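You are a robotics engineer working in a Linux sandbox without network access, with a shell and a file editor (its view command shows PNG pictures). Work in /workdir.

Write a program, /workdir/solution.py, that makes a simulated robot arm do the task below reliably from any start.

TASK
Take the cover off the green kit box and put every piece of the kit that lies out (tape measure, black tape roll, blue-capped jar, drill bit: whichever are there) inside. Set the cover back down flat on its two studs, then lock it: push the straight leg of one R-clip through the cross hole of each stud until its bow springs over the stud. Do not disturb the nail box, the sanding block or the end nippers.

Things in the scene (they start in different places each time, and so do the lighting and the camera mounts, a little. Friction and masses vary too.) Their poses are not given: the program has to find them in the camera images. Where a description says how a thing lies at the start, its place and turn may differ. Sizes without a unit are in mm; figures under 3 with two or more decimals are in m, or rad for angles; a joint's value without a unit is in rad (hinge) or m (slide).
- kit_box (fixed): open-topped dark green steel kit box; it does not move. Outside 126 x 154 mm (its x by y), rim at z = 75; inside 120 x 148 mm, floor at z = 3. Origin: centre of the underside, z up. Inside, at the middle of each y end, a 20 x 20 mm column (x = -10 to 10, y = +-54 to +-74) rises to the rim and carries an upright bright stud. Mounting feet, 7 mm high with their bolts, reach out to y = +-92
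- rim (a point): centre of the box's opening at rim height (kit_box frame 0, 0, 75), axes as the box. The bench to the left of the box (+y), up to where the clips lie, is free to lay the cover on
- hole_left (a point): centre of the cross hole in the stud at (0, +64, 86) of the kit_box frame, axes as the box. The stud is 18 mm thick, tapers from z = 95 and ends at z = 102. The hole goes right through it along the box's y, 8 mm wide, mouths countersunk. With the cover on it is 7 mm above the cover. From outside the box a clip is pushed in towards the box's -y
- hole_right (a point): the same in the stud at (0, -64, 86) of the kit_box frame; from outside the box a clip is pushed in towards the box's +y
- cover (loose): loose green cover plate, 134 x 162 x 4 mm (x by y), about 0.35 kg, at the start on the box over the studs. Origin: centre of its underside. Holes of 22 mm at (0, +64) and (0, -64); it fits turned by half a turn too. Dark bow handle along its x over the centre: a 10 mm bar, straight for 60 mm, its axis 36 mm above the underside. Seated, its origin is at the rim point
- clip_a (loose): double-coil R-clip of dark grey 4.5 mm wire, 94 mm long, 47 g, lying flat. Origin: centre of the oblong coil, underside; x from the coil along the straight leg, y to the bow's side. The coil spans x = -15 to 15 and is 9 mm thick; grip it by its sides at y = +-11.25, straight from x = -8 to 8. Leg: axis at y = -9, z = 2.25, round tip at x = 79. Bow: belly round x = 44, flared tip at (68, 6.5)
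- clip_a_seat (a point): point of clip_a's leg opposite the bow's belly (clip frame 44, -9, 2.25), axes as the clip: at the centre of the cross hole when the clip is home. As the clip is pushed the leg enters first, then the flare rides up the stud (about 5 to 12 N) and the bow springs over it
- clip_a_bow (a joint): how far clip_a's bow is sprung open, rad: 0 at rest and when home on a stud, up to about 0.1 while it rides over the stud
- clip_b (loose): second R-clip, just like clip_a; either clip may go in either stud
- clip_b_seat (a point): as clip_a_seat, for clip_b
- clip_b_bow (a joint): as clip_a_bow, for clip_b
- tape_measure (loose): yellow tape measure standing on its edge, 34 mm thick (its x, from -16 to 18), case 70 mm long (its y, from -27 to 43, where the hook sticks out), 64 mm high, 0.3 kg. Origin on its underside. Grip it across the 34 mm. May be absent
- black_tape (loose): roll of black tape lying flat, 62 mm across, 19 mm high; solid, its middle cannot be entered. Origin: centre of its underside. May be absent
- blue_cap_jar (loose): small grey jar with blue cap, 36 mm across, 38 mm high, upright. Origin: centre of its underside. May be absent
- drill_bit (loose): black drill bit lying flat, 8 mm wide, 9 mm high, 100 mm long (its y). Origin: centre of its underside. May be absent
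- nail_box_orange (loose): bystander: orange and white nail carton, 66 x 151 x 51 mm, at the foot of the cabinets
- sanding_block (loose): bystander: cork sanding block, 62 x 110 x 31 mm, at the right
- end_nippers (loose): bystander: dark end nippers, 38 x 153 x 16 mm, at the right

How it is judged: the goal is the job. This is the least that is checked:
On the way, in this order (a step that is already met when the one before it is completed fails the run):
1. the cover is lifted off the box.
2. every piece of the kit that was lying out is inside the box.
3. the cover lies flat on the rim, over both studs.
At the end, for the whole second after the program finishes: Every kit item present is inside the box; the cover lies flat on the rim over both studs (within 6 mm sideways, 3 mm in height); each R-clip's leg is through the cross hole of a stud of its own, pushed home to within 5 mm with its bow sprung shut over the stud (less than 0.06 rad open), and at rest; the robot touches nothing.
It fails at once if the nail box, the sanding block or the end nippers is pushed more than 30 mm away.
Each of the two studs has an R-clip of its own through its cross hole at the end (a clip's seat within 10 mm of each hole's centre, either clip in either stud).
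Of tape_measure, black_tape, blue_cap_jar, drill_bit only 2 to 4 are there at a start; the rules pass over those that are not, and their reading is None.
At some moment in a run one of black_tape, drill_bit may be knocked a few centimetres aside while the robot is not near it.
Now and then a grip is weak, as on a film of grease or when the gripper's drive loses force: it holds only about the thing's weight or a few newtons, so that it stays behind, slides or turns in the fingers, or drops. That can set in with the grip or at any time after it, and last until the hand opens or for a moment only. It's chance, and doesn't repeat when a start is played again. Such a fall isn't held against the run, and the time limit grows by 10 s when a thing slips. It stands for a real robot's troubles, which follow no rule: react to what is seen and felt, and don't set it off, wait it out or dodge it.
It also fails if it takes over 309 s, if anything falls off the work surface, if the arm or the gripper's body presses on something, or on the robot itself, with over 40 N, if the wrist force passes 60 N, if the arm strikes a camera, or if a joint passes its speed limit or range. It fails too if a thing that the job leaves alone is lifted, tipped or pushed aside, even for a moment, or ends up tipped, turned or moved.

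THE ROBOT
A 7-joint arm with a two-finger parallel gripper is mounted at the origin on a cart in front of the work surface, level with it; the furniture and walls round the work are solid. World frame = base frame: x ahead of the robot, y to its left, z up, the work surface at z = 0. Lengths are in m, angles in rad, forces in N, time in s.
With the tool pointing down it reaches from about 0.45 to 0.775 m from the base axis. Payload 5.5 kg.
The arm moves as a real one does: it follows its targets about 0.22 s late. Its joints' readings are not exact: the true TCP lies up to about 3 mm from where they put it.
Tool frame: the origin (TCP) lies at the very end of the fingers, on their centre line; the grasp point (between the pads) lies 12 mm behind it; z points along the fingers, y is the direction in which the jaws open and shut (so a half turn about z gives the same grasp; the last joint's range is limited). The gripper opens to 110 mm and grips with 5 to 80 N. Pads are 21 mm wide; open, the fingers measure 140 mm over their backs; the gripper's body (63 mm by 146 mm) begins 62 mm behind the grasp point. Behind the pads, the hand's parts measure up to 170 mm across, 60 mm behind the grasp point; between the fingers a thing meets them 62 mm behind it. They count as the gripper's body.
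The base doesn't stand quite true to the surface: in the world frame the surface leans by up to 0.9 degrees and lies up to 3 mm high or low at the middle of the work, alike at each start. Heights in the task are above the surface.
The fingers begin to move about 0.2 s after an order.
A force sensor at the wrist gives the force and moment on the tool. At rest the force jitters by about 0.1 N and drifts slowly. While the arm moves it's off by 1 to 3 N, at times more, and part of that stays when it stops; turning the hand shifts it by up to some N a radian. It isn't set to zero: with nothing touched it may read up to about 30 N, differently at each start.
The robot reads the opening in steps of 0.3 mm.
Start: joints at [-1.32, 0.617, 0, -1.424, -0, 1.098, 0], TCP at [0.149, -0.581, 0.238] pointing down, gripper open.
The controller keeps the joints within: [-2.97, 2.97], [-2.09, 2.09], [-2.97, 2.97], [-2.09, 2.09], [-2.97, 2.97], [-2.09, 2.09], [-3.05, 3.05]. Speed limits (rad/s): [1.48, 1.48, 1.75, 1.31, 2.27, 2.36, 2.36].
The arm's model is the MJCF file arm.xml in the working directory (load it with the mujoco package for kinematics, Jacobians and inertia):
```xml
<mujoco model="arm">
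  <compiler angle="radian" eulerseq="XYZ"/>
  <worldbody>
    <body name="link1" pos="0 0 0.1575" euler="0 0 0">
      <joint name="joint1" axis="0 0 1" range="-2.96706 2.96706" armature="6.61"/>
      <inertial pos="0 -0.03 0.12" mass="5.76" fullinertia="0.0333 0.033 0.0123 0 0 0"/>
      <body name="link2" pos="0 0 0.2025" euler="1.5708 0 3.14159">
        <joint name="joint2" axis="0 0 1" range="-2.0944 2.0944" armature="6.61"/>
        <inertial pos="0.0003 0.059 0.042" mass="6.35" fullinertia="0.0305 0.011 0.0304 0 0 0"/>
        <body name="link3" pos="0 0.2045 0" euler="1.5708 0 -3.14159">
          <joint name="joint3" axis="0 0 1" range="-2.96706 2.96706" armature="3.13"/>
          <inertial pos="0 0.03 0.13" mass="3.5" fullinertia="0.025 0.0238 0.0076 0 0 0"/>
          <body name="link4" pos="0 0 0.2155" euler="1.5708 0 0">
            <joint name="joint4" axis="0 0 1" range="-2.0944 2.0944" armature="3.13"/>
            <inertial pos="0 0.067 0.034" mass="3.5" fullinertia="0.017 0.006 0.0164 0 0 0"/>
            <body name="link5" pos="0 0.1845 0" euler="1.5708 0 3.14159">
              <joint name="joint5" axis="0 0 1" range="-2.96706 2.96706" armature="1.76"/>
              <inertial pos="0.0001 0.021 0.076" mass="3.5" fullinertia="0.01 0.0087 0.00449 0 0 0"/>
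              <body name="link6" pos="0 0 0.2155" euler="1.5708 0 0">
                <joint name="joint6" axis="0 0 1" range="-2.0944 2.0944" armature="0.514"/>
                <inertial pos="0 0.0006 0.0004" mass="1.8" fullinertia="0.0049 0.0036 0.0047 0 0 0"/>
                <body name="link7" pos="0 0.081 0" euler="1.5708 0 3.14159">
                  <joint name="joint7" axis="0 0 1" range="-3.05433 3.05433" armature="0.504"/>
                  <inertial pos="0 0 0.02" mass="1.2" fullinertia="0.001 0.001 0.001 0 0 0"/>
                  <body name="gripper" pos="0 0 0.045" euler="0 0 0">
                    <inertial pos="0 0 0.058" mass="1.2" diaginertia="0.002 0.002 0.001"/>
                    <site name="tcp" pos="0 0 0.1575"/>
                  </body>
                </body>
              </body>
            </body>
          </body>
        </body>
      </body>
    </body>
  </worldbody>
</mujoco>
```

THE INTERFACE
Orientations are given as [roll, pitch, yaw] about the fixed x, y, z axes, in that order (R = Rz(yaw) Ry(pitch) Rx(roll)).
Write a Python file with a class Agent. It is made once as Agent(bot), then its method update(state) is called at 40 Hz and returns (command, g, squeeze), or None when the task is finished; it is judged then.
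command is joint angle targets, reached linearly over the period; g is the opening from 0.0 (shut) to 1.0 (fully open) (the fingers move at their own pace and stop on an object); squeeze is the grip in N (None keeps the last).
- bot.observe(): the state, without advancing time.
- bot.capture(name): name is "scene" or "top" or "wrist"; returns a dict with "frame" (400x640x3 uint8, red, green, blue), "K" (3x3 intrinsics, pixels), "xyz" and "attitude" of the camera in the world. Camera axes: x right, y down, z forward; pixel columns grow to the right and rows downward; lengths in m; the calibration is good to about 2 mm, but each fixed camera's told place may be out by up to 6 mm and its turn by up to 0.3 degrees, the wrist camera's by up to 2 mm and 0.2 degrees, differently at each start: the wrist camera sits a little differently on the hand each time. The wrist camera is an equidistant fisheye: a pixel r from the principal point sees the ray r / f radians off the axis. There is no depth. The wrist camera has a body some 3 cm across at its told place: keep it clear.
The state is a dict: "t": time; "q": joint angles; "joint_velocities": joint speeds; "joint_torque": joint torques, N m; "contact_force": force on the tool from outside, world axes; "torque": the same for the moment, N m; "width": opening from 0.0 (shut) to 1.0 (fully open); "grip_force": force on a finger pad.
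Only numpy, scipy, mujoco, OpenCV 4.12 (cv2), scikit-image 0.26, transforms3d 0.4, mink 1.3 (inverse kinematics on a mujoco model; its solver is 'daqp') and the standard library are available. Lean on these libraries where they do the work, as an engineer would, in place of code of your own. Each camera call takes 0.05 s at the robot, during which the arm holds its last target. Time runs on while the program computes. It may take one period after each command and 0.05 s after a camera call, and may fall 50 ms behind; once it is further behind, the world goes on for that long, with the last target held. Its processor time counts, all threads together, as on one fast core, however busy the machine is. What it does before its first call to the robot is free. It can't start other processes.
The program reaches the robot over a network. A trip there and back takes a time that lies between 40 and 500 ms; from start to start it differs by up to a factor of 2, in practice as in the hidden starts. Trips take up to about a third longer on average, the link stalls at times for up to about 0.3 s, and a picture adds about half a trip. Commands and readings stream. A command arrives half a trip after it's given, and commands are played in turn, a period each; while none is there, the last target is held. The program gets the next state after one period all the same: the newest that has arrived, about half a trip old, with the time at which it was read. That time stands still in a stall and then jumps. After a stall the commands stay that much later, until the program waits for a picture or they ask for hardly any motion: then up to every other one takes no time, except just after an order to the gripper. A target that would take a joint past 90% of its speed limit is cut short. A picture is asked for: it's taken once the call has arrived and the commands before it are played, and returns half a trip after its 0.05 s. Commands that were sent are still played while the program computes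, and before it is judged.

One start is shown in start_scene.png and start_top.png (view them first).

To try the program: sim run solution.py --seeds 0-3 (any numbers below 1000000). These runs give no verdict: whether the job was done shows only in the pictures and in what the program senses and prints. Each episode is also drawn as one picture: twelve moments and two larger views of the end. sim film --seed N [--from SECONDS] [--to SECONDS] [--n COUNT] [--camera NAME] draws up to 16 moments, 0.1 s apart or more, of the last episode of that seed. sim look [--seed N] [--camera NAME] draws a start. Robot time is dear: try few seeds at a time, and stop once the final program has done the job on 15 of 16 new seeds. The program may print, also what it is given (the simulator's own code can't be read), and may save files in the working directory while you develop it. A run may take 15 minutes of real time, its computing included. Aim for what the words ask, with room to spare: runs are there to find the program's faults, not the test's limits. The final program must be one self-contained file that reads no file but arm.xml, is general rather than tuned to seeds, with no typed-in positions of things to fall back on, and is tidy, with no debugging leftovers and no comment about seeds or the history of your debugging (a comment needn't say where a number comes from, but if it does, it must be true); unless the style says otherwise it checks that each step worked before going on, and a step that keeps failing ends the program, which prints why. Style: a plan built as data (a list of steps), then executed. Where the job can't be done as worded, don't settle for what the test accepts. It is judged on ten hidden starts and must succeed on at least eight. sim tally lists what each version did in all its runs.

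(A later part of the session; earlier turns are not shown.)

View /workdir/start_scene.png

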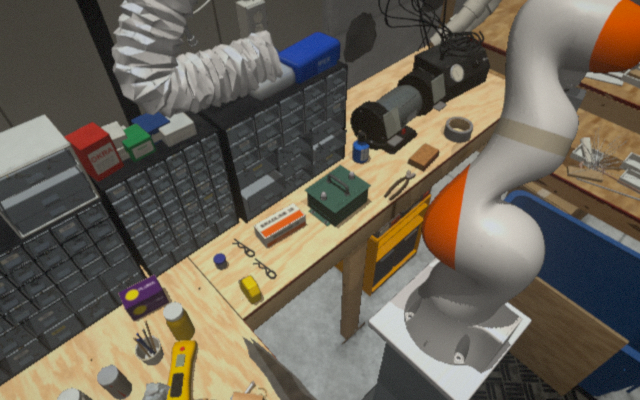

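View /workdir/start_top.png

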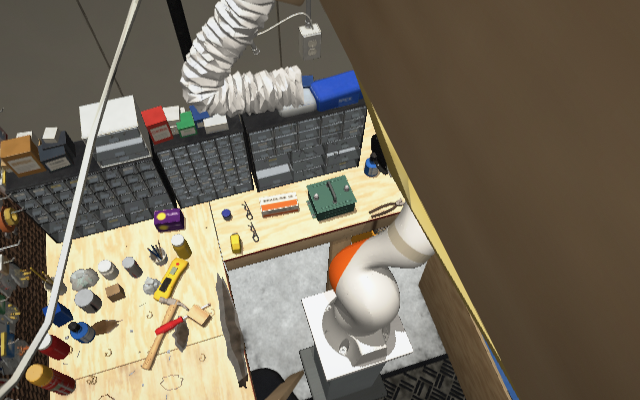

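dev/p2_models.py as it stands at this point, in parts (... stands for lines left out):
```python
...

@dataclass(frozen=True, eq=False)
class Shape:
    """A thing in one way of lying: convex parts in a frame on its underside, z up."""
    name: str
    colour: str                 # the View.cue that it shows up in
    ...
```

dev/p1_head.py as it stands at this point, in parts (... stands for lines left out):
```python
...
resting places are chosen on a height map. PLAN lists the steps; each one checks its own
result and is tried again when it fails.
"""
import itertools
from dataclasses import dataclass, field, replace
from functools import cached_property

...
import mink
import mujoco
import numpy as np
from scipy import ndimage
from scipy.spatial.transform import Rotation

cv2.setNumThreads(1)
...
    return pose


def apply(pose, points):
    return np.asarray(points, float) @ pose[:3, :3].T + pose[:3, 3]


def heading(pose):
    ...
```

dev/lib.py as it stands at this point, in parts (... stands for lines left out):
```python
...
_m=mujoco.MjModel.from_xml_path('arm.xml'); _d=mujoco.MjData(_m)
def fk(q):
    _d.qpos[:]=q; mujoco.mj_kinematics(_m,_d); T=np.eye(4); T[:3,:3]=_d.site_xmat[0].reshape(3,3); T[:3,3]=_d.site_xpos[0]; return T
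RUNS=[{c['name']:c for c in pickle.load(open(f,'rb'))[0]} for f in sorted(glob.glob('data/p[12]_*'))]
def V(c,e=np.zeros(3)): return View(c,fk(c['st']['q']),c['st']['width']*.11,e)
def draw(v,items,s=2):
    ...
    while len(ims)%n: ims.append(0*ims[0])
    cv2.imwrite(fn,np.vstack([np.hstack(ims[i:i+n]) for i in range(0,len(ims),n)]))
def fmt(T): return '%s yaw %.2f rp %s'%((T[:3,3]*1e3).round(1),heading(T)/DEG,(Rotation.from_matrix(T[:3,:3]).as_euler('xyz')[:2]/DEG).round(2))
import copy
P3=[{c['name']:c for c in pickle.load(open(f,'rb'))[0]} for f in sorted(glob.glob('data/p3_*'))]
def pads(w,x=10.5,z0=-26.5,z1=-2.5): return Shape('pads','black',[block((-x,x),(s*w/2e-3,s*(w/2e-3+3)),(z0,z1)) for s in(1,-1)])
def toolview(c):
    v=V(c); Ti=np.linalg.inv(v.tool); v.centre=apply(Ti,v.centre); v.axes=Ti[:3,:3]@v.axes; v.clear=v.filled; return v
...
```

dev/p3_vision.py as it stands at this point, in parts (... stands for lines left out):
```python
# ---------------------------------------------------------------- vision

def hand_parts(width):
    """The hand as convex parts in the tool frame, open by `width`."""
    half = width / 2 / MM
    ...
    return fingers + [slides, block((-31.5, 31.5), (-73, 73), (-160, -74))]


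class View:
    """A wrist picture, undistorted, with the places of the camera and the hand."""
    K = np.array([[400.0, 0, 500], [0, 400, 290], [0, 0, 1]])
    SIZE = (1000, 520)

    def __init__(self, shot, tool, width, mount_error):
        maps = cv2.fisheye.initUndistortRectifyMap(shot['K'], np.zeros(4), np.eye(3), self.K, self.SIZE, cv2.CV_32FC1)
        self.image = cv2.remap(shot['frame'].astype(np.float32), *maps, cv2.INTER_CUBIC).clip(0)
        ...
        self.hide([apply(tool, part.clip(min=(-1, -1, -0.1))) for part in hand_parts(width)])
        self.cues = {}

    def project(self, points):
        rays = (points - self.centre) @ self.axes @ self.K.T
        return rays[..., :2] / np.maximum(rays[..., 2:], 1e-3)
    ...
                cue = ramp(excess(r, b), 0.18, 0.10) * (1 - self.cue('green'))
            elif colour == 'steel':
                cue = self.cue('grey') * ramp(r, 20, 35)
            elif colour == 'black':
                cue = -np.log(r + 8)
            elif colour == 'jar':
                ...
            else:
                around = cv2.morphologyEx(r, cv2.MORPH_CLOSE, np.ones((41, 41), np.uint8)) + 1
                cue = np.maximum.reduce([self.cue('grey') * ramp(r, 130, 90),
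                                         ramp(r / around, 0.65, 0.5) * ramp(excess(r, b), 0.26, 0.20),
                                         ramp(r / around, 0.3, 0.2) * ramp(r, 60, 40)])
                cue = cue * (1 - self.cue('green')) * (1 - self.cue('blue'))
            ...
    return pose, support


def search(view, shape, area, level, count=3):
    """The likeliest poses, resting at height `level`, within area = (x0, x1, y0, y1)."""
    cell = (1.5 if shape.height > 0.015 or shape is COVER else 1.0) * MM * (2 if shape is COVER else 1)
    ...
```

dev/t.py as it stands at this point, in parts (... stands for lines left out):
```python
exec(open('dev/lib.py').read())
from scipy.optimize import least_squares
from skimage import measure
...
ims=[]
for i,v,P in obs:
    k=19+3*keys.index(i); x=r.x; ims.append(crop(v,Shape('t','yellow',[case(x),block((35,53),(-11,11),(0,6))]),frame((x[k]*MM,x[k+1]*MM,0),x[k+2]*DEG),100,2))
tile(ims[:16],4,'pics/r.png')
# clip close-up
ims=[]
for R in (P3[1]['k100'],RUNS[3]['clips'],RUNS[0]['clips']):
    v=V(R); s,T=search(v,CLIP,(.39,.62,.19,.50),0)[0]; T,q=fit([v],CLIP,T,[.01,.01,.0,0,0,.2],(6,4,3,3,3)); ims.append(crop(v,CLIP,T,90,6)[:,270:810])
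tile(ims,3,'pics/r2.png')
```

```bash
cd /workdir; cat > dev/p2_models.py <<'E'
# ---------------------------------------------------------------- the things

@dataclass(frozen=True, eq=False)
class Shape:
    """A thing in one way of lying: convex parts in a frame on its underside, z up."""
    colour: str                     # the View.cue that its parts show up in
    parts: list
    extras: tuple = ()              # parts of another colour
    period: float = 2 * np.pi       # turn about z after which it looks the same; 0: any turn
    hollow: float = 0.0             # radius of a middle of another colour
    grip_width: float = 0.0         # the jaws shut along y
    grip_heights: tuple = ()        # of the finger tips, the best first
    grip_shifts: tuple = (0.0,)     # along x, the best first
    grip_leans: tuple = (0, 8, -8, 16, -16, 24, -24, 32, -32)     # degrees, about y
    squeeze: float = 16.0           # low, so that a thing that meets something slides in the jaws

    @cached_property
    def corners(self):
        return np.vstack(self.parts)

    @cached_property
    def height(self):
        return self.corners[:, 2].max()

    @cached_property
    def underside(self):
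        return np.vstack([level_points(part, part[:, 2].min()) for part in [*self.parts, *self.extras]])

    def solids(self, pose):
        return [apply(pose, part) for part in [*self.parts, *self.extras]]

    def turned(self, pose, **changes):
        return replace(self, parts=[apply(pose, part) for part in self.parts],
                       extras=tuple(apply(pose, part) for part in self.extras), **changes)


@dataclass
class Thing:
    shape: Shape
    pose: np.ndarray

    def solids(self):
        return self.shape.solids(self.pose)


def clip_parts():
    leg = [(-4, -9, 2.25), (76.75, -9, 2.25)]
    bow = [(x, y, 2.25) for x, y in [(8, 9), (13, 6.8), (27, -2.6), (32, -3.4), (35, -2.5), (39, 1.5),
                                     (44, 3), (49, 1.5), (55.5, -3.8), (68, 6.5)]]
    end = [(3.75 + 9 * np.cos(a), 9 * np.sin(a)) for a in np.linspace(-90, 90, 5) * DEG]
    coil = [(s * x, s * y, 4.5) for s in (1, -1) for x, y in end]
    sides = [block((-6, 6), (y - 2, y + 2), (0, 9)) for y in (-9, 9)]
    return wire(leg, 2.25) + wire(bow, 2.25) + wire(coil + coil[:1], 2.25) + sides


def tape_measure_case():
    """Here x runs along the case, from its middle towards the hook."""
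    side = np.array([(-35, 6), (-29.5, 0), (32, 0), (35, 31), (15.5, 61), (-20.5, 63), (-35, 45)])
    face = (0, 32) + (side - (0, 32)) * 0.8
    return np.array([(x, y, z) for ring, half in ((side, 12.8), (face, 17)) for x, z in ring for y in (-half, half)]) * MM


TAPE_MEASURE = Shape('yellow', [tape_measure_case()], extras=(block((35, 51), (-11, 11), (0, 6)),),
                     grip_width=34 * MM, grip_heights=(30 * MM, 38 * MM, 46 * MM),
                     grip_shifts=(-3 * MM, -8 * MM, -13 * MM, 5 * MM), squeeze=18.0)
TAPE_ROLL = Shape('dark', [post([(30.5, 0), (30.5, 18)])], period=0, hollow=20 * MM,
                  grip_width=62 * MM, grip_heights=(5 * MM, 8 * MM))
JAR = Shape('jar', [post([(16, 0), (17.5, 28), (17.5, 38)])], period=0,
            grip_width=36 * MM, grip_heights=(14 * MM, 20 * MM, 26 * MM))
DRILL_BIT = Shape('dark', wire([(-46, 0, 4.5), (46, 0, 4.5)], 4), period=np.pi,
                  grip_width=8 * MM, grip_heights=(1.5 * MM,), grip_leans=(0, 8, -8, 16, -16, 24, -24),
                  grip_shifts=(0.0, -10 * MM, 10 * MM, -20 * MM, 20 * MM, -30 * MM, 30 * MM))
CLIP = Shape('dark', clip_parts(), grip_width=22.5 * MM, grip_heights=(0.7 * MM,),
             grip_leans=(0, 5, -5, 10, -10), squeeze=22.0)
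CLIP_OVER = CLIP.turned(frame((0, 0, 9 * MM), roll=np.pi))
LEG_AXIS = {CLIP: np.array([0, -9, 2.25]) * MM, CLIP_OVER: np.array([0, 9, 6.75]) * MM}
LEG_END = np.array([76.75, 0, 0]) * MM      # centre of the leg's round end, along its axis
LEG_SEAT = np.array([44, 0, 0]) * MM
# In pictures the cover's edge stands 2 mm proud of the plate's stated size.
COVER = Shape('green', [np.vstack([block((-69, 69), (-83, 83), (0, 1.7)), block((-67, 67), (-81, 81), (0, 4))])],
              extras=(block((-42, 42), (-6, 6), (4, 41)),), period=np.pi,
              grip_width=10 * MM, grip_heights=(22 * MM,), grip_leans=(0, 8, -8, 16, -16))
# The nail box is known by the orange stripe on its top, and its frame is under that.
NAIL_BOX = Shape('orange', [block((-13.5, 13.5), (-70.5, 70.5), (50.9, 51))],
                 extras=(block((-17.5, 50), (-76, 76), (0, 51)),))

# Each thing's ways of lying: as at the start, then as it may after a fall.
KIT = {
    'tape measure': [TAPE_MEASURE] + [
        TAPE_MEASURE.turned(frame((0, s * 32 * MM, 17 * MM), roll=s * np.pi / 2), hollow=22 * MM,
                            grip_width=63 * MM, grip_heights=(8 * MM, 14 * MM), grip_shifts=(-3 * MM, -8 * MM))
        for s in (1, -1)],
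    'tape roll': [TAPE_ROLL],
    'drill bit': [DRILL_BIT],
    'jar': [JAR, JAR.turned(frame((-19 * MM, 0, 17.5 * MM), pitch=np.pi / 2), period=np.pi, grip_heights=(8 * MM,))],
}
CLIPS = {'clip a': [CLIP, CLIP_OVER], 'clip b': [CLIP, CLIP_OVER]}
SHAPES = {**KIT, **CLIPS, 'cover': [COVER], 'nail box': [NAIL_BOX]}

RIM, HOLE_HEIGHT, STUD_Y = 75 * MM, 86 * MM, 64 * MM
STUDS = {s: Shape('steel', [post([(9, 79), (9, 95), (5, 102)], y=s * STUD_Y / MM)]) for s in (1, -1)}
BOX = Shape('green', [block((-63, 63), (-77, 77), (0, 3))]
            + [block((s * 60, s * 63), (-77, 77), (0, 75)) for s in (1, -1)]
            + [block((-63, 63), (s * 74, s * 77), (0, 75)) for s in (1, -1)]
            + [block((-10, 10), (s * 54, s * 74), (0, 75)) for s in (1, -1)]
            + [block((-50, 50), (s * 77, s * 92), (0, 7)) for s in (1, -1)],
            extras=tuple(stud.parts[0] for stud in STUDS.values()))

# The work cell's fixed furniture, which the hand keeps out of (world frame).
BENCH_EDGE = 0.38
FURNITURE = [
    block((606, 660), (75, 200), (0, 125)),         # open drawer
    block((626, 660), (-190, -80), (0, 125)),       # drawer ajar
    post([(26, 0), (26, 130)], 459, 529),           # can
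    post([(48, 0), (48, 175)], 465, 625),           # cup of pens
    np.vstack([block((558, 575), (518, 630), (0, 70)), block((620, 640), (508, 630), (0, 70))]),  # carton
    block((250, 425), (535, 680), (0, 45)),         # meter
    post([(32, 0), (32, 120)], 600, -290),          # bottle
    block((510, 750), (-450, -325), (0, 200)),      # grinder
]


def cabinet_gap(points):
    """Least distance in x from a set of points (..., n, 3) to the cabinets' fronts."""
    return (np.where(points[..., 1] < 0.215, 0.638, 0.654) - points[..., 0]).min(axis=-1)


# The hand frame has its origin at the TCP, x to the camera's side, y along the jaws and z up the hand.
TOOL_IN_HAND = np.diag([-1.0, 1, -1, 1])
OPENING = 0.11
CAMERA_BODY = post([(10, 122), (17, 130), (17, 146), (10, 154)], 73, -7)
WRIST = [post([(55, 160), (55, 225)]), post([(80, 225), (80, 340)])]


def hand_parts(width):
    half = width / 2 / MM
    fingers = [block((-10.5, 10.5), (s * half, s * (half + 15)), (0, 74)) for s in (1, -1)]
    slides = block((-15, 15), (-half - 30, half + 30), (72, 90))
    return fingers + [slides, block((-31.5, 31.5), (-73, 73), (74, 160))]


def hand_points(width):
    """Points on the underside and the sides of the hand, its camera and the wrist."""
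    points = []
    for part in hand_parts(width) + [CAMERA_BODY]:
        low, high = part[:, 2].min(), part[:, 2].max()
        points.append(level_points(part, low, 4 * MM if low == 0 else 8 * MM))
        points += [level_points(part, z, 12 * MM, filled=False) for z in np.linspace(low, high, 4)[1:]]
    return np.vstack(points + WRIST)


def within_reach(hands):
    """Whether the elbow and the last joint can take up these hand poses (..., 4, 4)."""
    wrists = hands[..., :3, 3] + 0.2835 * hands[..., :3, 2]
    span = np.linalg.norm(wrists - (0, 0, 0.36), axis=-1)
    twist = np.arctan2(hands[..., 1, 0], hands[..., 0, 0]) - np.arctan2(wrists[..., 1], wrists[..., 0])
    return (span > 0.42) & (span < 0.80) & (np.abs(twist) < 2.85)


E
python - <<'E'
s=open('dev/p1_head.py').read()
s=s.replace("from dataclasses import dataclass, field, replace","from dataclasses import dataclass, replace").replace("import itertools\n","import copy\nimport itertools\n").replace("from scipy import ndimage\n","")
s=s.replace('''def apply(pose, points):
    return np.asarray(points, float) @ pose[:3, :3].T + pose[:3, 3]
''','''def apply(poses, points):
    """Points moved by one pose, or by each of a stack of poses."""
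    moved = np.asarray(points, float) @ np.swapaxes(poses[..., :3, :3], -1, -2)
    return moved + (poses[:3, 3] if poses.ndim == 2 else poses[:, None, :3, 3])


def shifted(pose, offset):
    return frame(offset) @ pose


def raised(pose, height):
    return shifted(pose, (0, 0, height))
''')
s+='''def level_points(part, z, spacing=4 * MM, filled=True):
    """Points at height z on the outline of a convex part seen from above, and inside it."""
    ring = part[cv2.convexHull(part[:, :2].astype(np.float32), returnPoints=False)[:, 0], :2]
    ring = np.vstack([np.linspace(a, b, int(np.linalg.norm(b - a) / spacing) + 1, endpoint=False)
                      for a, b in zip(ring, np.roll(ring, -1, axis=0))])
    if filled:
        middle = ring.mean(axis=0)
        ring = np.vstack([ring, middle] + [middle + (ring[::2] - middle) * share for share in (0.35, 0.7)])
    return np.column_stack([ring, np.full(len(ring), z)])


'''
open('dev/p1_head.py','w').write(s)

s=open('dev/p3_vision.py').read()
a=s.index('def hand_parts'); b=s.index('class View'); s=s[:a]+s[b:]
a=s.index('    def __init__(self, shot'); b=s.index('    def project')
s=s[:a]+'''    def __init__(self, shot, hand, width, mount_error):
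        maps = cv2.fisheye.initUndistortRectifyMap(shot['K'], np.zeros(4), np.eye(3), self.K, self.SIZE, cv2.CV_32FC1)
        self.image = cv2.remap(shot['frame'].astype(np.float32), *maps, cv2.INTER_CUBIC).clip(0)
        self.filled = cv2.remap(np.ones(shot['frame'].shape[:2], np.float32), *maps, cv2.INTER_LINEAR) > 0.99
        self.axes = Rotation.from_euler('xyz', shot['attitude']).as_matrix()
        self.centre = shot['xyz'] + hand[:3, :3] @ mount_error
        self.hand, self.width = hand, width
        self.cues = {}
        self.clear = self.filled
        self.clear = self.without([apply(hand, part.clip(max=0.1)) for part in hand_parts(width)]).clear

'''+s[b:]
a=s.index('    def hide('); b=s.index('    def cue(')
s=s[:a]+'''    def without(self, parts):
        """The same view with the pixels that these parts cover left out."""
        view = copy.copy(self)
        view.clear = self.clear & (cv2.dilate(self.paint(parts), np.ones((7, 7), np.uint8)) == 0)
        return view

    def in_hand_frame(self):
        """The same view in the hand's frame, with the hand itself left in."""
        view = copy.copy(self)
        view.centre = apply(np.linalg.inv(self.hand), self.centre)
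        view.axes = self.hand[:3, :3].T @ self.axes
        view.clear = self.filled
        return view

    def share_seen(self, points):
        return sample(self.clear.astype(np.float32), self.project(points)[:, None]).mean()

'''+s[b:]
s=s.replace("ramp(r / around, 0.65, 0.5) * ramp(excess(r, b), 0.26, 0.20)","ramp(r / around, 0.7, 0.55) * ramp(excess(r, b), 0.27, 0.22)")
s=s.replace("""            elif colour == 'black':""","""            elif colour == 'pale':
                cue = ramp(excess(r, b), 0.4, 0.0)
            elif colour == 'black':""")
a=s.index('def search(')
s=s[:a]+'''def search(view, shape, area, level):
    """Score and pose of the best match at height `level` with its middle in area = (x0, x1, y0, y1)."""
    low, high = shape.corners.min(axis=0), shape.corners.max(axis=0)
    middle, size = (low + high) / 2, high - low
    cell = np.clip(min(size[:2]) / 22, 1 * MM, 2.5 * MM)
    plane = level + middle[2]
    half = int((np.hypot(*size[:2]) + size[2]) / 2 / cell) + 6
    xs = np.arange(area[0] - half * cell, area[1] + (half + 1) * cell, cell)
    ys = np.arange(area[2] - half * cell, area[3] + (half + 1) * cell, cell)
    pixels = view.project(np.stack(np.broadcast_arrays(xs[None], ys[:, None], plane), axis=2))
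    seen = sample(np.where(view.clear, view.cue(shape.colour) - 0.5, 0).astype(np.float32), pixels)
    centre = np.array([np.mean(area[:2]), np.mean(area[2:]), plane])

    def stamp(parts):
        rays = [part - view.centre for part in parts]
        onto = [view.centre + ray * (plane - view.centre[2]) / ray[:, 2:] for ray in rays]
        return paint([(points - centre)[:, :2] / cell + half for points in onto], (2 * half + 1,) * 2)

    found = []
    for yaw in np.arange(0, shape.period or 1e-3, 7.5 * DEG):
        pose = frame(centre, yaw) @ frame(-middle)
        body = stamp([apply(pose, part) for part in shape.parts])
        halo = cv2.dilate(body, np.ones((7, 7), np.uint8)) - body
        if shape.hollow:
            body = body * (1 - stamp([apply(pose, post([(shape.hollow / MM, high[2] / MM)]))]))
        template = (body / body.sum() - halo / halo.sum()).astype(np.float32)
        _, score, _, (i, j) = cv2.minMaxLoc(cv2.matchTemplate(seen, template, cv2.TM_CCORR))
        found.append((score, frame((xs[i + half], ys[j + half], plane), yaw) @ frame(-middle)))
    return max(found, key=lambda pair: pair[0])


def around(point, radius):
    return point[0] - radius, point[0] + radius, point[1] - radius, point[1] + radius


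def middle_of(shape, pose):
    return apply(pose, (shape.corners.min(axis=0) + shape.corners.max(axis=0)) / 2)


def freedom_of(shape, height=0.0, tip=0.0):
    return (10 * MM, 10 * MM, height, tip, tip, 0.2 if shape.period else 0)


def pale_extras(views, shape, pose):
    """How much paler than their surroundings the shape's extra parts look."""
    total = 0.0
    for view in views:
        free = view.clear & (view.cue(shape.colour) < 0.1)
        extras = view.paint([apply(pose, part) for part in shape.extras])
        inside, outside = free & (extras > 0), free & (cv2.dilate(extras, np.ones((21, 21), np.uint8)) > extras)
        if inside.sum() > 30 and outside.sum() > 30:
            total += view.cue('pale')[inside].mean() - view.cue('pale')[outside].mean()
    return total


def find(views, shapes, area, level):
    """The Thing that one of the shapes fits best in the views, or None. `level(xy)` is the ground's height."""
    best, best_support = None, GOOD_FIT
    for shape, view in itertools.product(shapes, views):
        for _ in range(2):
            score, pose = search(view, shape, area, level((np.mean(area[:2]), np.mean(area[2:]))))
            if score < 0.25:
                break
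            middle = middle_of(shape, pose)
            score, pose = search(view, shape, around(middle, 15 * MM), level(middle))
            poses = [pose, pose @ frame(yaw=np.pi)] if shape.colour == 'yellow' else [pose]
            fits = [fit(views, shape, pose, freedom_of(shape), (8, 5, 3, 3)) for pose in poses]
            pose, support = max(fits, key=lambda pair: pair[1] + (2 * pale_extras(views, shape, pair[0]) if len(fits) > 1 else 0))
            if score > 0.4 and support > best_support:
                best, best_support = Thing(shape, pose), support
            if best_support > 0.9:
                return best
            view = view.without([apply(pose, part) for part in shape.parts])
    return best


def mount_error(views):
    """How far the camera sits from its told place, in the hand frame, going by the finger pads."""
    half = views[0].width / 2 / MM
    # Seen from the camera's told place, the pads lie on average 2.5 mm short of the TCP.
    pads = Shape('black', [block((-10.5, 10.5), (s * half, s * (half + 3)), (2.5, 26.5)) for s in (1, -1)])
    pose, support = fit([view.in_hand_frame() for view in views], pads, np.eye(4), [2 * MM] * 3 + [0] * 3)
    if support < 0.5:
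        raise StepFailed('the finger pads cannot be made out')
    return -pose[:3, 3]


'''
s=s.replace("class View:","GOOD_FIT = 0.6      # share of an outline that has to be found\n\n\nclass View:",1)
open('dev/p3_vision.py','w').write(s)
E
cat > dev/p4_plan.py <<'E'
# ---------------------------------------------------------------- choosing grasps and places

MARGINS = {7 * MM: 0.0, 4 * MM: 0.5, 2.5 * MM: 1.2, 1.5 * MM: 2.5}     # room to the sides, and its cost
RELEASE_GAP = 2.5 * MM


class HeightMap:
    """Heights of convex parts over the bench, in 1 mm cells."""
    CORNER, SIZE, NOTHING = np.array([0.25, -0.45]), (500, 1150), -1.0

    def __init__(self, parts):
        heights = np.full(self.SIZE[::-1], self.NOTHING, np.float32)
        for part in sorted(parts, key=lambda part: part[:, 2].max()):
            cells = np.round((part[:, :2] - self.CORNER) / MM * 16).astype(np.int32)
            cv2.fillConvexPoly(heights, cv2.convexHull(cells), float(part[:, 2].max()), shift=4)
        self.grown = {0: heights}

    def under(self, points, margin):
        """The greatest height within `margin` of each point."""
        radius = int(margin / MM)
        if radius not in self.grown:
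            disc = cv2.getStructuringElement(cv2.MORPH_ELLIPSE, (2 * radius + 1,) * 2)
            self.grown[radius] = cv2.dilate(self.grown[0], disc)
        cells = np.rint((points[..., :2] - self.CORNER) / MM).astype(int).clip(0, np.array(self.SIZE) - 1)
        return self.grown[radius][cells[..., 1], cells[..., 0]]

    def lift(self, points, margin):
        """How far each set of points (..., n, 3) has to rise to be clear; negative if it is."""
        return (self.under(points, margin) + margin - points[..., 2]).max(axis=-1)


@dataclass
class Grasp:
    cost: float
    hand: np.ndarray
    opening: float


def cabinet_cost(points):
    gap = cabinet_gap(points)
    return np.where(gap > 4 * MM, 2 * ramp(gap, 14 * MM, 4 * MM), np.inf)


def choose_grasps(thing, heights):
    """The best free grasp for each way of holding the thing, the cheapest first."""
    shape, grasps = thing.shape, []
    if shape in LEG_AXIS:
        turns = [0.0]
    else:
        turns = np.arange(0, 2 * np.pi, np.pi if shape.period else 15 * DEG)
    openings = {margin: shape.grip_width + 2 * (margin + 1.5 * MM) for margin in MARGINS}
    points = {margin: hand_points(opening) for margin, opening in openings.items()}
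    for (i, height), (j, shift), lean in itertools.product(enumerate(shape.grip_heights),
                                                           enumerate(shape.grip_shifts), shape.grip_leans):
        tips = frame((shift, 0, height + 10.5 * MM * abs(np.sin(lean * DEG))))
        hands = np.array([thing.pose @ tips @ frame(yaw=turn, pitch=-lean * DEG) for turn in turns])
        base = abs(lean) / 12 + 0.3 * (i + j) + 0.4 * np.abs(np.arctan2(hands[:, 1, 0], hands[:, 0, 0]))
        options = []
        for margin, penalty in MARGINS.items():
            placed = apply(hands, points[margin])
            free = within_reach(hands) & (heights.lift(placed, margin) < 0)
            costs = np.where(free, base + penalty + cabinet_cost(placed), np.inf)
            options.append(Grasp(costs.min(), hands[costs.argmin()], openings[margin]))
        grasps.append(min(options, key=lambda grasp: grasp.cost))
    return sorted((grasp for grasp in grasps if grasp.cost < np.inf), key=lambda grasp: grasp.cost)


def choose_rest(shape, in_hand, poses, costs, heights, ceiling):
    """The best of `poses` to let a held thing go at: its cost, the thing's pose there, and the hand's.

    A thing may be laid on another, as long as its underside stays below `ceiling`.
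    """
    points = hand_points(shape.grip_width + 2 * RELEASE_GAP)
    hands = poses @ np.linalg.inv(in_hand)
    best = (np.inf, None, None)
    ground = poses[:, 2, 3]
    middle = np.array([(x, y, 0) for x in (-8, 8) for y in (-3, 3)]) * MM
    bearing = np.maximum(heights.under(apply(poses, middle), 0).min(axis=1), ground)
    undersides = apply(poses, shape.underside)
    for margin, penalty in MARGINS.items():
        rest = np.maximum(heights.under(undersides, margin).max(axis=1), ground)
        total = costs + penalty + (rest - ground) / (20 * MM) + 2 * (rest - bearing > 2 * MM)
        tried = np.flatnonzero((rest <= ceiling) & within_reach(hands) & (total < best[0]))
        tried = tried[np.argsort(total[tried])]
        for start in range(0, len(tried), 200):
            some = tried[start:start + 200]
            if total[some[0]] > best[0]:
                break
            placed = apply(hands[some], points)
            placed[..., 2] += (rest - ground)[some, None]
            fall = heights.lift(placed, margin).clip(0)
            full = np.where(fall < 30 * MM, total[some] + fall / (8 * MM) + cabinet_cost(placed), np.inf)
            k, pick = full.argmin(), some[full.argmin()]
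            if full[k] < best[0]:
                rise = rest[pick] - ground[pick]
                best = (full[k], raised(poses[pick], rise), raised(hands[pick], rise + fall[k]))
    return best


def pose_grid(xs, ys, z, yaws):
    grid = np.array(list(itertools.product(xs, ys, yaws)))
    poses = np.tile(np.eye(4), (len(grid), 1, 1))
    poses[:, :3, :3] = Rotation.from_euler('z', grid[:, 2:]).as_matrix()
    poses[:, :2, 3], poses[:, 2, 3] = grid[:, :2], z
    return poses


def rest_in_box(shape, in_hand, box, heights):
    """A place on the box's floor or on what is in it, towards an end so as to leave room."""
    turns = np.arange(4) * np.pi / 2 - (0 if shape.period else heading(in_hand) * -1)
    poses = pose_grid(np.arange(-45, 46, 3) * MM, np.arange(-56, 57, 2) * MM, 3.1 * MM, turns)
    inside = (np.abs(apply(poses, np.vstack(shape.solids(np.eye(4))))[..., :2]) < (0.059, 0.073)).all(axis=(1, 2))
    poses = poses[inside]
    hands = box @ poses @ np.linalg.inv(in_hand)
    costs = (0.06 - np.abs(poses[:, 1, 3])) / (6 * MM if shape.height > 0.05 else 40 * MM)
    costs = costs + 0.2 * np.abs(np.arctan2(hands[:, 1, 0], hands[:, 0, 0]))
    return choose_rest(shape, in_hand, box @ poses, costs, heights, box[2, 3] + RIM - shape.height - 4 * MM)


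def rest_on_bench(shape, in_hand, box, level, heights):
    """A free place on the bench to the left of the box, away from the edge."""
    xs = np.arange(BENCH_EDGE + 0.035, 0.54, 6 * MM)
    poses = pose_grid(xs, box[1, 3] + np.arange(0.14, 0.32, 6 * MM), 0, np.arange(-180, 180, 10) * DEG)
    hands = poses @ np.linalg.inv(in_hand)
    turn = np.abs(np.arctan2(hands[:, 1, 0], hands[:, 0, 0]))
    poses, turn = poses[turn < 100 * DEG], turn[turn < 100 * DEG]
    poses[:, 2, 3] = level(poses[:, :2, 3])
    rim = apply(poses, level_points(shape.corners, 0, 12 * MM, filled=False))
    crowding = sum(heights.under(rim, margin).max(axis=1) > 0 for margin in (12 * MM, 18 * MM))
    costs = turn + 0.5 * crowding + 1.5 * ramp(poses[:, 0, 3], BENCH_EDGE + 0.07, BENCH_EDGE + 0.03) + 2 * poses[:, 1, 3]
    free = heights.under(rim, 0).max(axis=1) < 0
    return choose_rest(shape, in_hand, poses[free], costs[free], heights, poses[free, 2, 3] + 0.1 * MM)


class Bench:
    """The bench's plane, refined with each height that is seen or felt."""

    def __init__(self):
        self.plane = np.zeros(3)
        self.spread = np.diag([3 * MM, 1 * DEG, 1 * DEG]) ** 2

    @staticmethod
    def terms(xy):
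        xy = np.asarray(xy)[..., :2] - (0.5, 0.15)
        return np.concatenate([np.ones_like(xy[..., :1]), xy], axis=-1)

    def height(self, xy):
        return self.terms(xy) @ self.plane

    def doubt(self, xy):
        return np.sqrt(self.terms(xy) @ self.spread @ self.terms(xy))

    def note(self, point, error):
        terms = self.terms(point)
        gain = self.spread @ terms / (self.doubt(point) ** 2 + error ** 2)
        self.plane = self.plane + gain * (point[2] - self.height(point))
        self.spread = self.spread - np.outer(gain, terms @ self.spread)


E
sed -i 's/turns = np.arange(4) \* np.pi \/ 2 - (0 if shape.period else heading(in_hand) \* -1)/turns = np.arange(4) * np.pi \/ 2 + (0 if shape.period else heading(in_hand))/' dev/p4_plan.py
cat > dev/lib.py <<'E'
import sys,glob,pickle,time
sys.path.insert(0,'dev')
exec(''.join(open('dev/%s.py'%n).read() for n in ('p1_head','p2_models','p3_vision','p4_plan')))
_m=mujoco.MjModel.from_xml_path('arm.xml'); _d=mujoco.MjData(_m)
def fk(q):
    _d.qpos[:]=q; mujoco.mj_kinematics(_m,_d); T=np.eye(4); T[:3,:3]=_d.site_xmat[0].reshape(3,3); T[:3,3]=_d.site_xpos[0]; return T@TOOL_IN_HAND
def runs(): return [{c['name']:c for c in pickle.load(open(f,'rb'))[0]} for f in sorted(glob.glob('data/p[12]_*'))]
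def V(c,e=np.zeros(3)): return View(c,fk(c['st']['q']),c['st']['width']*.11,e)
def draw(v,items,s=2,solids=()):
    im=cv2.resize((255*(v.image.clip(0,255)/255)**.7).astype('u1')[...,::-1],None,fx=s,fy=s,interpolation=cv2.INTER_CUBIC)
    for sh,T in items:
        P,_=outline(v,[apply(T,p) for p in sh.parts])
        for u in (v.project(P)+.5)*s-.5: cv2.circle(im,(int(round(u[0])),int(round(u[1]))),1 if s>2 else 0,(0,0,255),-1)
    for p in solids: cv2.polylines(im,[cv2.convexHull((v.project(p).clip(-5e3,5e3)*s).astype('i4'))],True,(255,255,0))
    return im
def crop(v,sh,T,half=80,s=3):
    im=draw(v,[(sh,T)],s); u=(v.project(middle_of(sh,T))*s).astype(int)
    return cv2.getRectSubPix(im,(2*half*s,2*half*s),(float(u[0]),float(u[1])))
def tile(ims,n,fn):
    ims=list(ims)
    while len(ims)%n: ims.append(0*ims[0])
    cv2.imwrite(fn,np.vstack([np.hstack(ims[i:i+n]) for i in range(0,len(ims),n)]))
def fmt(T): return '%s yaw %.1f rp %s'%((T[:3,3]*1e3).round(1),heading(T)/DEG,(Rotation.from_matrix(T[:3,:3]).as_euler('xyz')[:2]/DEG).round(1))
np.set_printoptions(suppress=True)
E
cat > dev/t.py <<'E'
exec(open('dev/lib.py').read())
ims=[];maps=[]
for R in runs():
    e=mount_error([V(R[n]) for n in('box','mid','items')]); a,b,c=[V(R[n],e) for n in('box','mid','items')]; t=time.process_time()
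    lv=lambda xy:0*np.asarray(xy)[...,0]
    cov=find([a],[COVER],(.44,.58,-.15,.02),lambda xy:.075); T,q=fit([a],COVER,cov.pose,freedom_of(COVER,.005)); box=frame(T[:3,3]-(0,0,RIM),wrap(heading(T),np.pi))
    both=Shape('steel',[s.parts[0] for s in STUDS.values()]); B,q=fit([a],both,box,(.002,.002,0,0,0,.03),(5,4,3)); print('---',fmt(box),'|',fmt(B),q)
    nb=find([b],[NAIL_BOX],(.5,.63,.05,.25),lv); nb.pose=frame(nb.pose[:3,3],wrap(heading(nb.pose),np.pi)); th={'nail':nb,'box':Thing(BOX,B)}
    for n in ['tape measure','tape roll','jar','clip a','clip b','drill bit']:
        hid=FURNITURE+[p for o in th.values() for p in o.solids()]
        vs=[v.without(hid) for v in(b,c)]; o=find(vs,SHAPES[n][:1],(.38,.63,.14,.52),lv)
        if o: th[n]=o; print(n,fmt(o.pose),round(fit(vs,o.shape,o.pose,freedom_of(o.shape),(3,))[1],2))
    print('time',time.process_time()-t)
    ims.append(draw(c,[(o.shape,o.pose) for k,o in th.items() if k!='box'],1,FURNITURE+[p for o in th.values() for p in o.shape.solids(o.pose)[len(o.shape.parts):]]))
    ims.append(draw(a,[(COVER,T),(both,B)],1,FURNITURE))
    def H(skip=None): return HeightMap(FURNITURE+[p for k,o in th.items() if k!=skip for p in o.solids()])
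    t=time.process_time(); cost,P,h=rest_on_bench(COVER,frame((0,0,-.022)),B,lv,H()); print('park',round(cost,2),fmt(P),time.process_time()-t); th['cover']=Thing(COVER,P)
    for n in list(KIT)+list(CLIPS):
        if n not in th: continue
        if n=='clip a': maps.append(cv2.flip((H().grown[0].clip(0,.1)**.5*800).astype('u1').T,-1)[80:400,150:900]); th.pop('cover')
        t=time.process_time(); h=H(n); G=choose_grasps(th[n],h); o=th[n]
        if not G: print(n,'NO GRASP'); continue
        if n in KIT:
            r=[(g,rest_in_box(o.shape,np.linalg.inv(g.hand)@o.pose,B,h)) for g in G[:5]]; g,(cost,P,hd)=min(r,key=lambda p:p[0].cost+p[1][0])
            fall=(hd@np.linalg.inv(g.hand)@o.pose)[2,3]-P[2,3]; o.pose=P
            print('  ',n,round(g.cost,2),fmt(g.hand),'->',round(cost,2),fmt(np.linalg.inv(B)@P),'fall %.1f'%(fall*1e3),round(time.process_time()-t,2))
        else: print('  ',n,round(G[0].cost,2),fmt(G[0].hand),G[0].opening)
tile(ims[:8],2,'pics/r.png'); tile(maps,2,'pics/r2.png')
E
OMP_NUM_THREADS=1 python dev/t.py
```

View /workdir/pics/r.png

View /workdir/pics/r2.png

```text
--- [496.9 -90.5  -0.2] yaw -12.7 rp [0. 0.] | [497.8 -90.5  -0.2] yaw -12.9 rp [0. 0.] 0.974025974025974
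tape measure [540.2 457.6   0. ] yaw -16.9 rp [0. 0.] 0.77
tape roll [529.8 331.2   0. ] yaw 0.0 rp [0. 0.] 0.8
jar [416.3 340.3   0. ] yaw 0.0 rp [0. 0.] 0.89
clip a [422.3 248.6   0. ] yaw -3.5 rp [0. 0.] 0.95
clip b [555.5 265.6   0. ] yaw 26.0 rp [0. 0.] 0.91
drill bit [413.2 424.6   0. ] yaw 6.2 rp [0. 0.] 0.94
time 4.101663288
park 0.23 [463.  115.5   0. ] yaw 0.0 rp [0. 0.] 0.8563909490000006
   tape measure 0.12 [537.3 458.4  30. ] yaw -16.9 rp [0. 0.] -> 5.58 [-21.   34.    3.1] yaw -0.0 rp [0. 0.] fall 0.0 0.58
   tape roll 0.1 [529.8 331.2   5. ] yaw -15.0 rp [0. 0.] -> 1.82 [  6.  -18.    3.1] yaw 105.0 rp [0. 0.] fall -0.0 0.45
   drill bit 0.04 [413.2 424.6   1.5] yaw 6.2 rp [0. 0.] -> 2.96 [ 27.  -16.   21.1] yaw 90.0 rp [0. 0.] fall 5.5 0.45
   jar 0.0 [416.3 340.3  14. ] yaw 0.0 rp [0. 0.] -> 2.09 [-15.  -28.   21.1] yaw 90.0 rp [0. 0.] fall 1.0 0.77
   clip a 0.02 [422.3 248.6   0.7] yaw -3.5 rp [0. 0.] 0.0395
clip b NO GRASP
--- [530.9 -37.7  -1.1] yaw 0.9 rp [0. 0.] | [531.5 -38.2  -1.1] yaw 0.8 rp [0. 0.] 1.0
tape measure [429.6 333.3   0. ] yaw 12.1 rp [0. 0.] 0.92
tape roll [432.8 433.3   0. ] yaw 0.0 rp [0. 0.] 0.86
jar [518.4 475.5   0. ] yaw 0.0 rp [0. 0.] 0.77
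clip a [440.1 211.2   0. ] yaw 8.0 rp [0. 0.] 0.96
clip b [540.2 282.8   0. ] yaw 2.4 rp [0. 0.] 0.93
drill bit [578.1 359.1   0. ] yaw 3.4 rp [0. 0.] 0.95
time 2.857870567000001
park 3.04 [415.  101.8   0. ] yaw -30.0 rp [0. 0.] 0.25139288699999973
   tape measure 0.08 [426.7 332.7  30. ] yaw 12.1 rp [0. 0.] -> 5.54 [-21.  -34.    3.1] yaw -0.0 rp [0. 0.] fall -0.0 0.62
   tape roll 0.21 [432.8 433.3   5. ] yaw 30.0 rp [0. 0.] -> 2.51 [ 0.  20.   3.1] yaw -120.0 rp [0. 0.] fall 0.0 0.52
   drill bit 1.66 [568.1 358.5   4.4] yaw 3.4 rp [  0. -16.] -> 2.61 [ 0.  28.  21.1] yaw -0.0 rp [0. 0.] fall 3.3 0.49
   jar 0.1 [518.4 475.5  14. ] yaw -15.0 rp [0. 0.] -> 3.81 [ 3.   4.  21.1] yaw -75.0 rp [0. 0.] fall 0.0 0.82
   clip a 0.06 [440.1 211.2   0.7] yaw 8.0 rp [0. 0.] 0.0395
   clip b 0.02 [540.2 282.8   0.7] yaw 2.4 rp [0. 0.] 0.0395
--- [493.5 -85.4  -0. ] yaw -11.6 rp [0. 0.] | [494.4 -85.5  -0. ] yaw -11.6 rp [0. 0.] 0.8831168831168831
tape measure [584.1 300.9   0. ] yaw 11.6 rp [0. 0.] 0.71
tape roll [401.6 412.7   0. ] yaw 0.0 rp [0. 0.] 0.96
clip a [407.9 215.6   0. ] yaw 8.1 rp [0. 0.] 0.92
clip b [512.5 228.5   0. ] yaw 10.6 rp [0. 0.] 0.95
drill bit [489.1 305.4   0. ] yaw 0.0 rp [0. 0.] 0.99
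time 4.094770064
park 1.08 [445.  108.5   0. ] yaw 10.0 rp [0. 0.] 0.20713407000000217
   tape measure 1.41 [581.2 300.3  32.9] yaw 11.6 rp [  0. -16.] -> 8.21 [-3.  14.   3.1] yaw 0.0 rp [0. 0.] fall 0.0 0.68
Traceback (most recent call last):
  File "/workdir/dev/t.py", line 25, in <module>
    fall=(hd@np.linalg.inv(g.hand)@o.pose)[2,3]-P[2,3]; o.pose=P
          ~~^~~~~~~~~~~~~~~~~~~~~~
ValueError: matmul: Input operand 0 does not have enough dimensions (has 0, gufunc core with signature (n?,k),(k,m?)->(n?,m?) requires 1)
```

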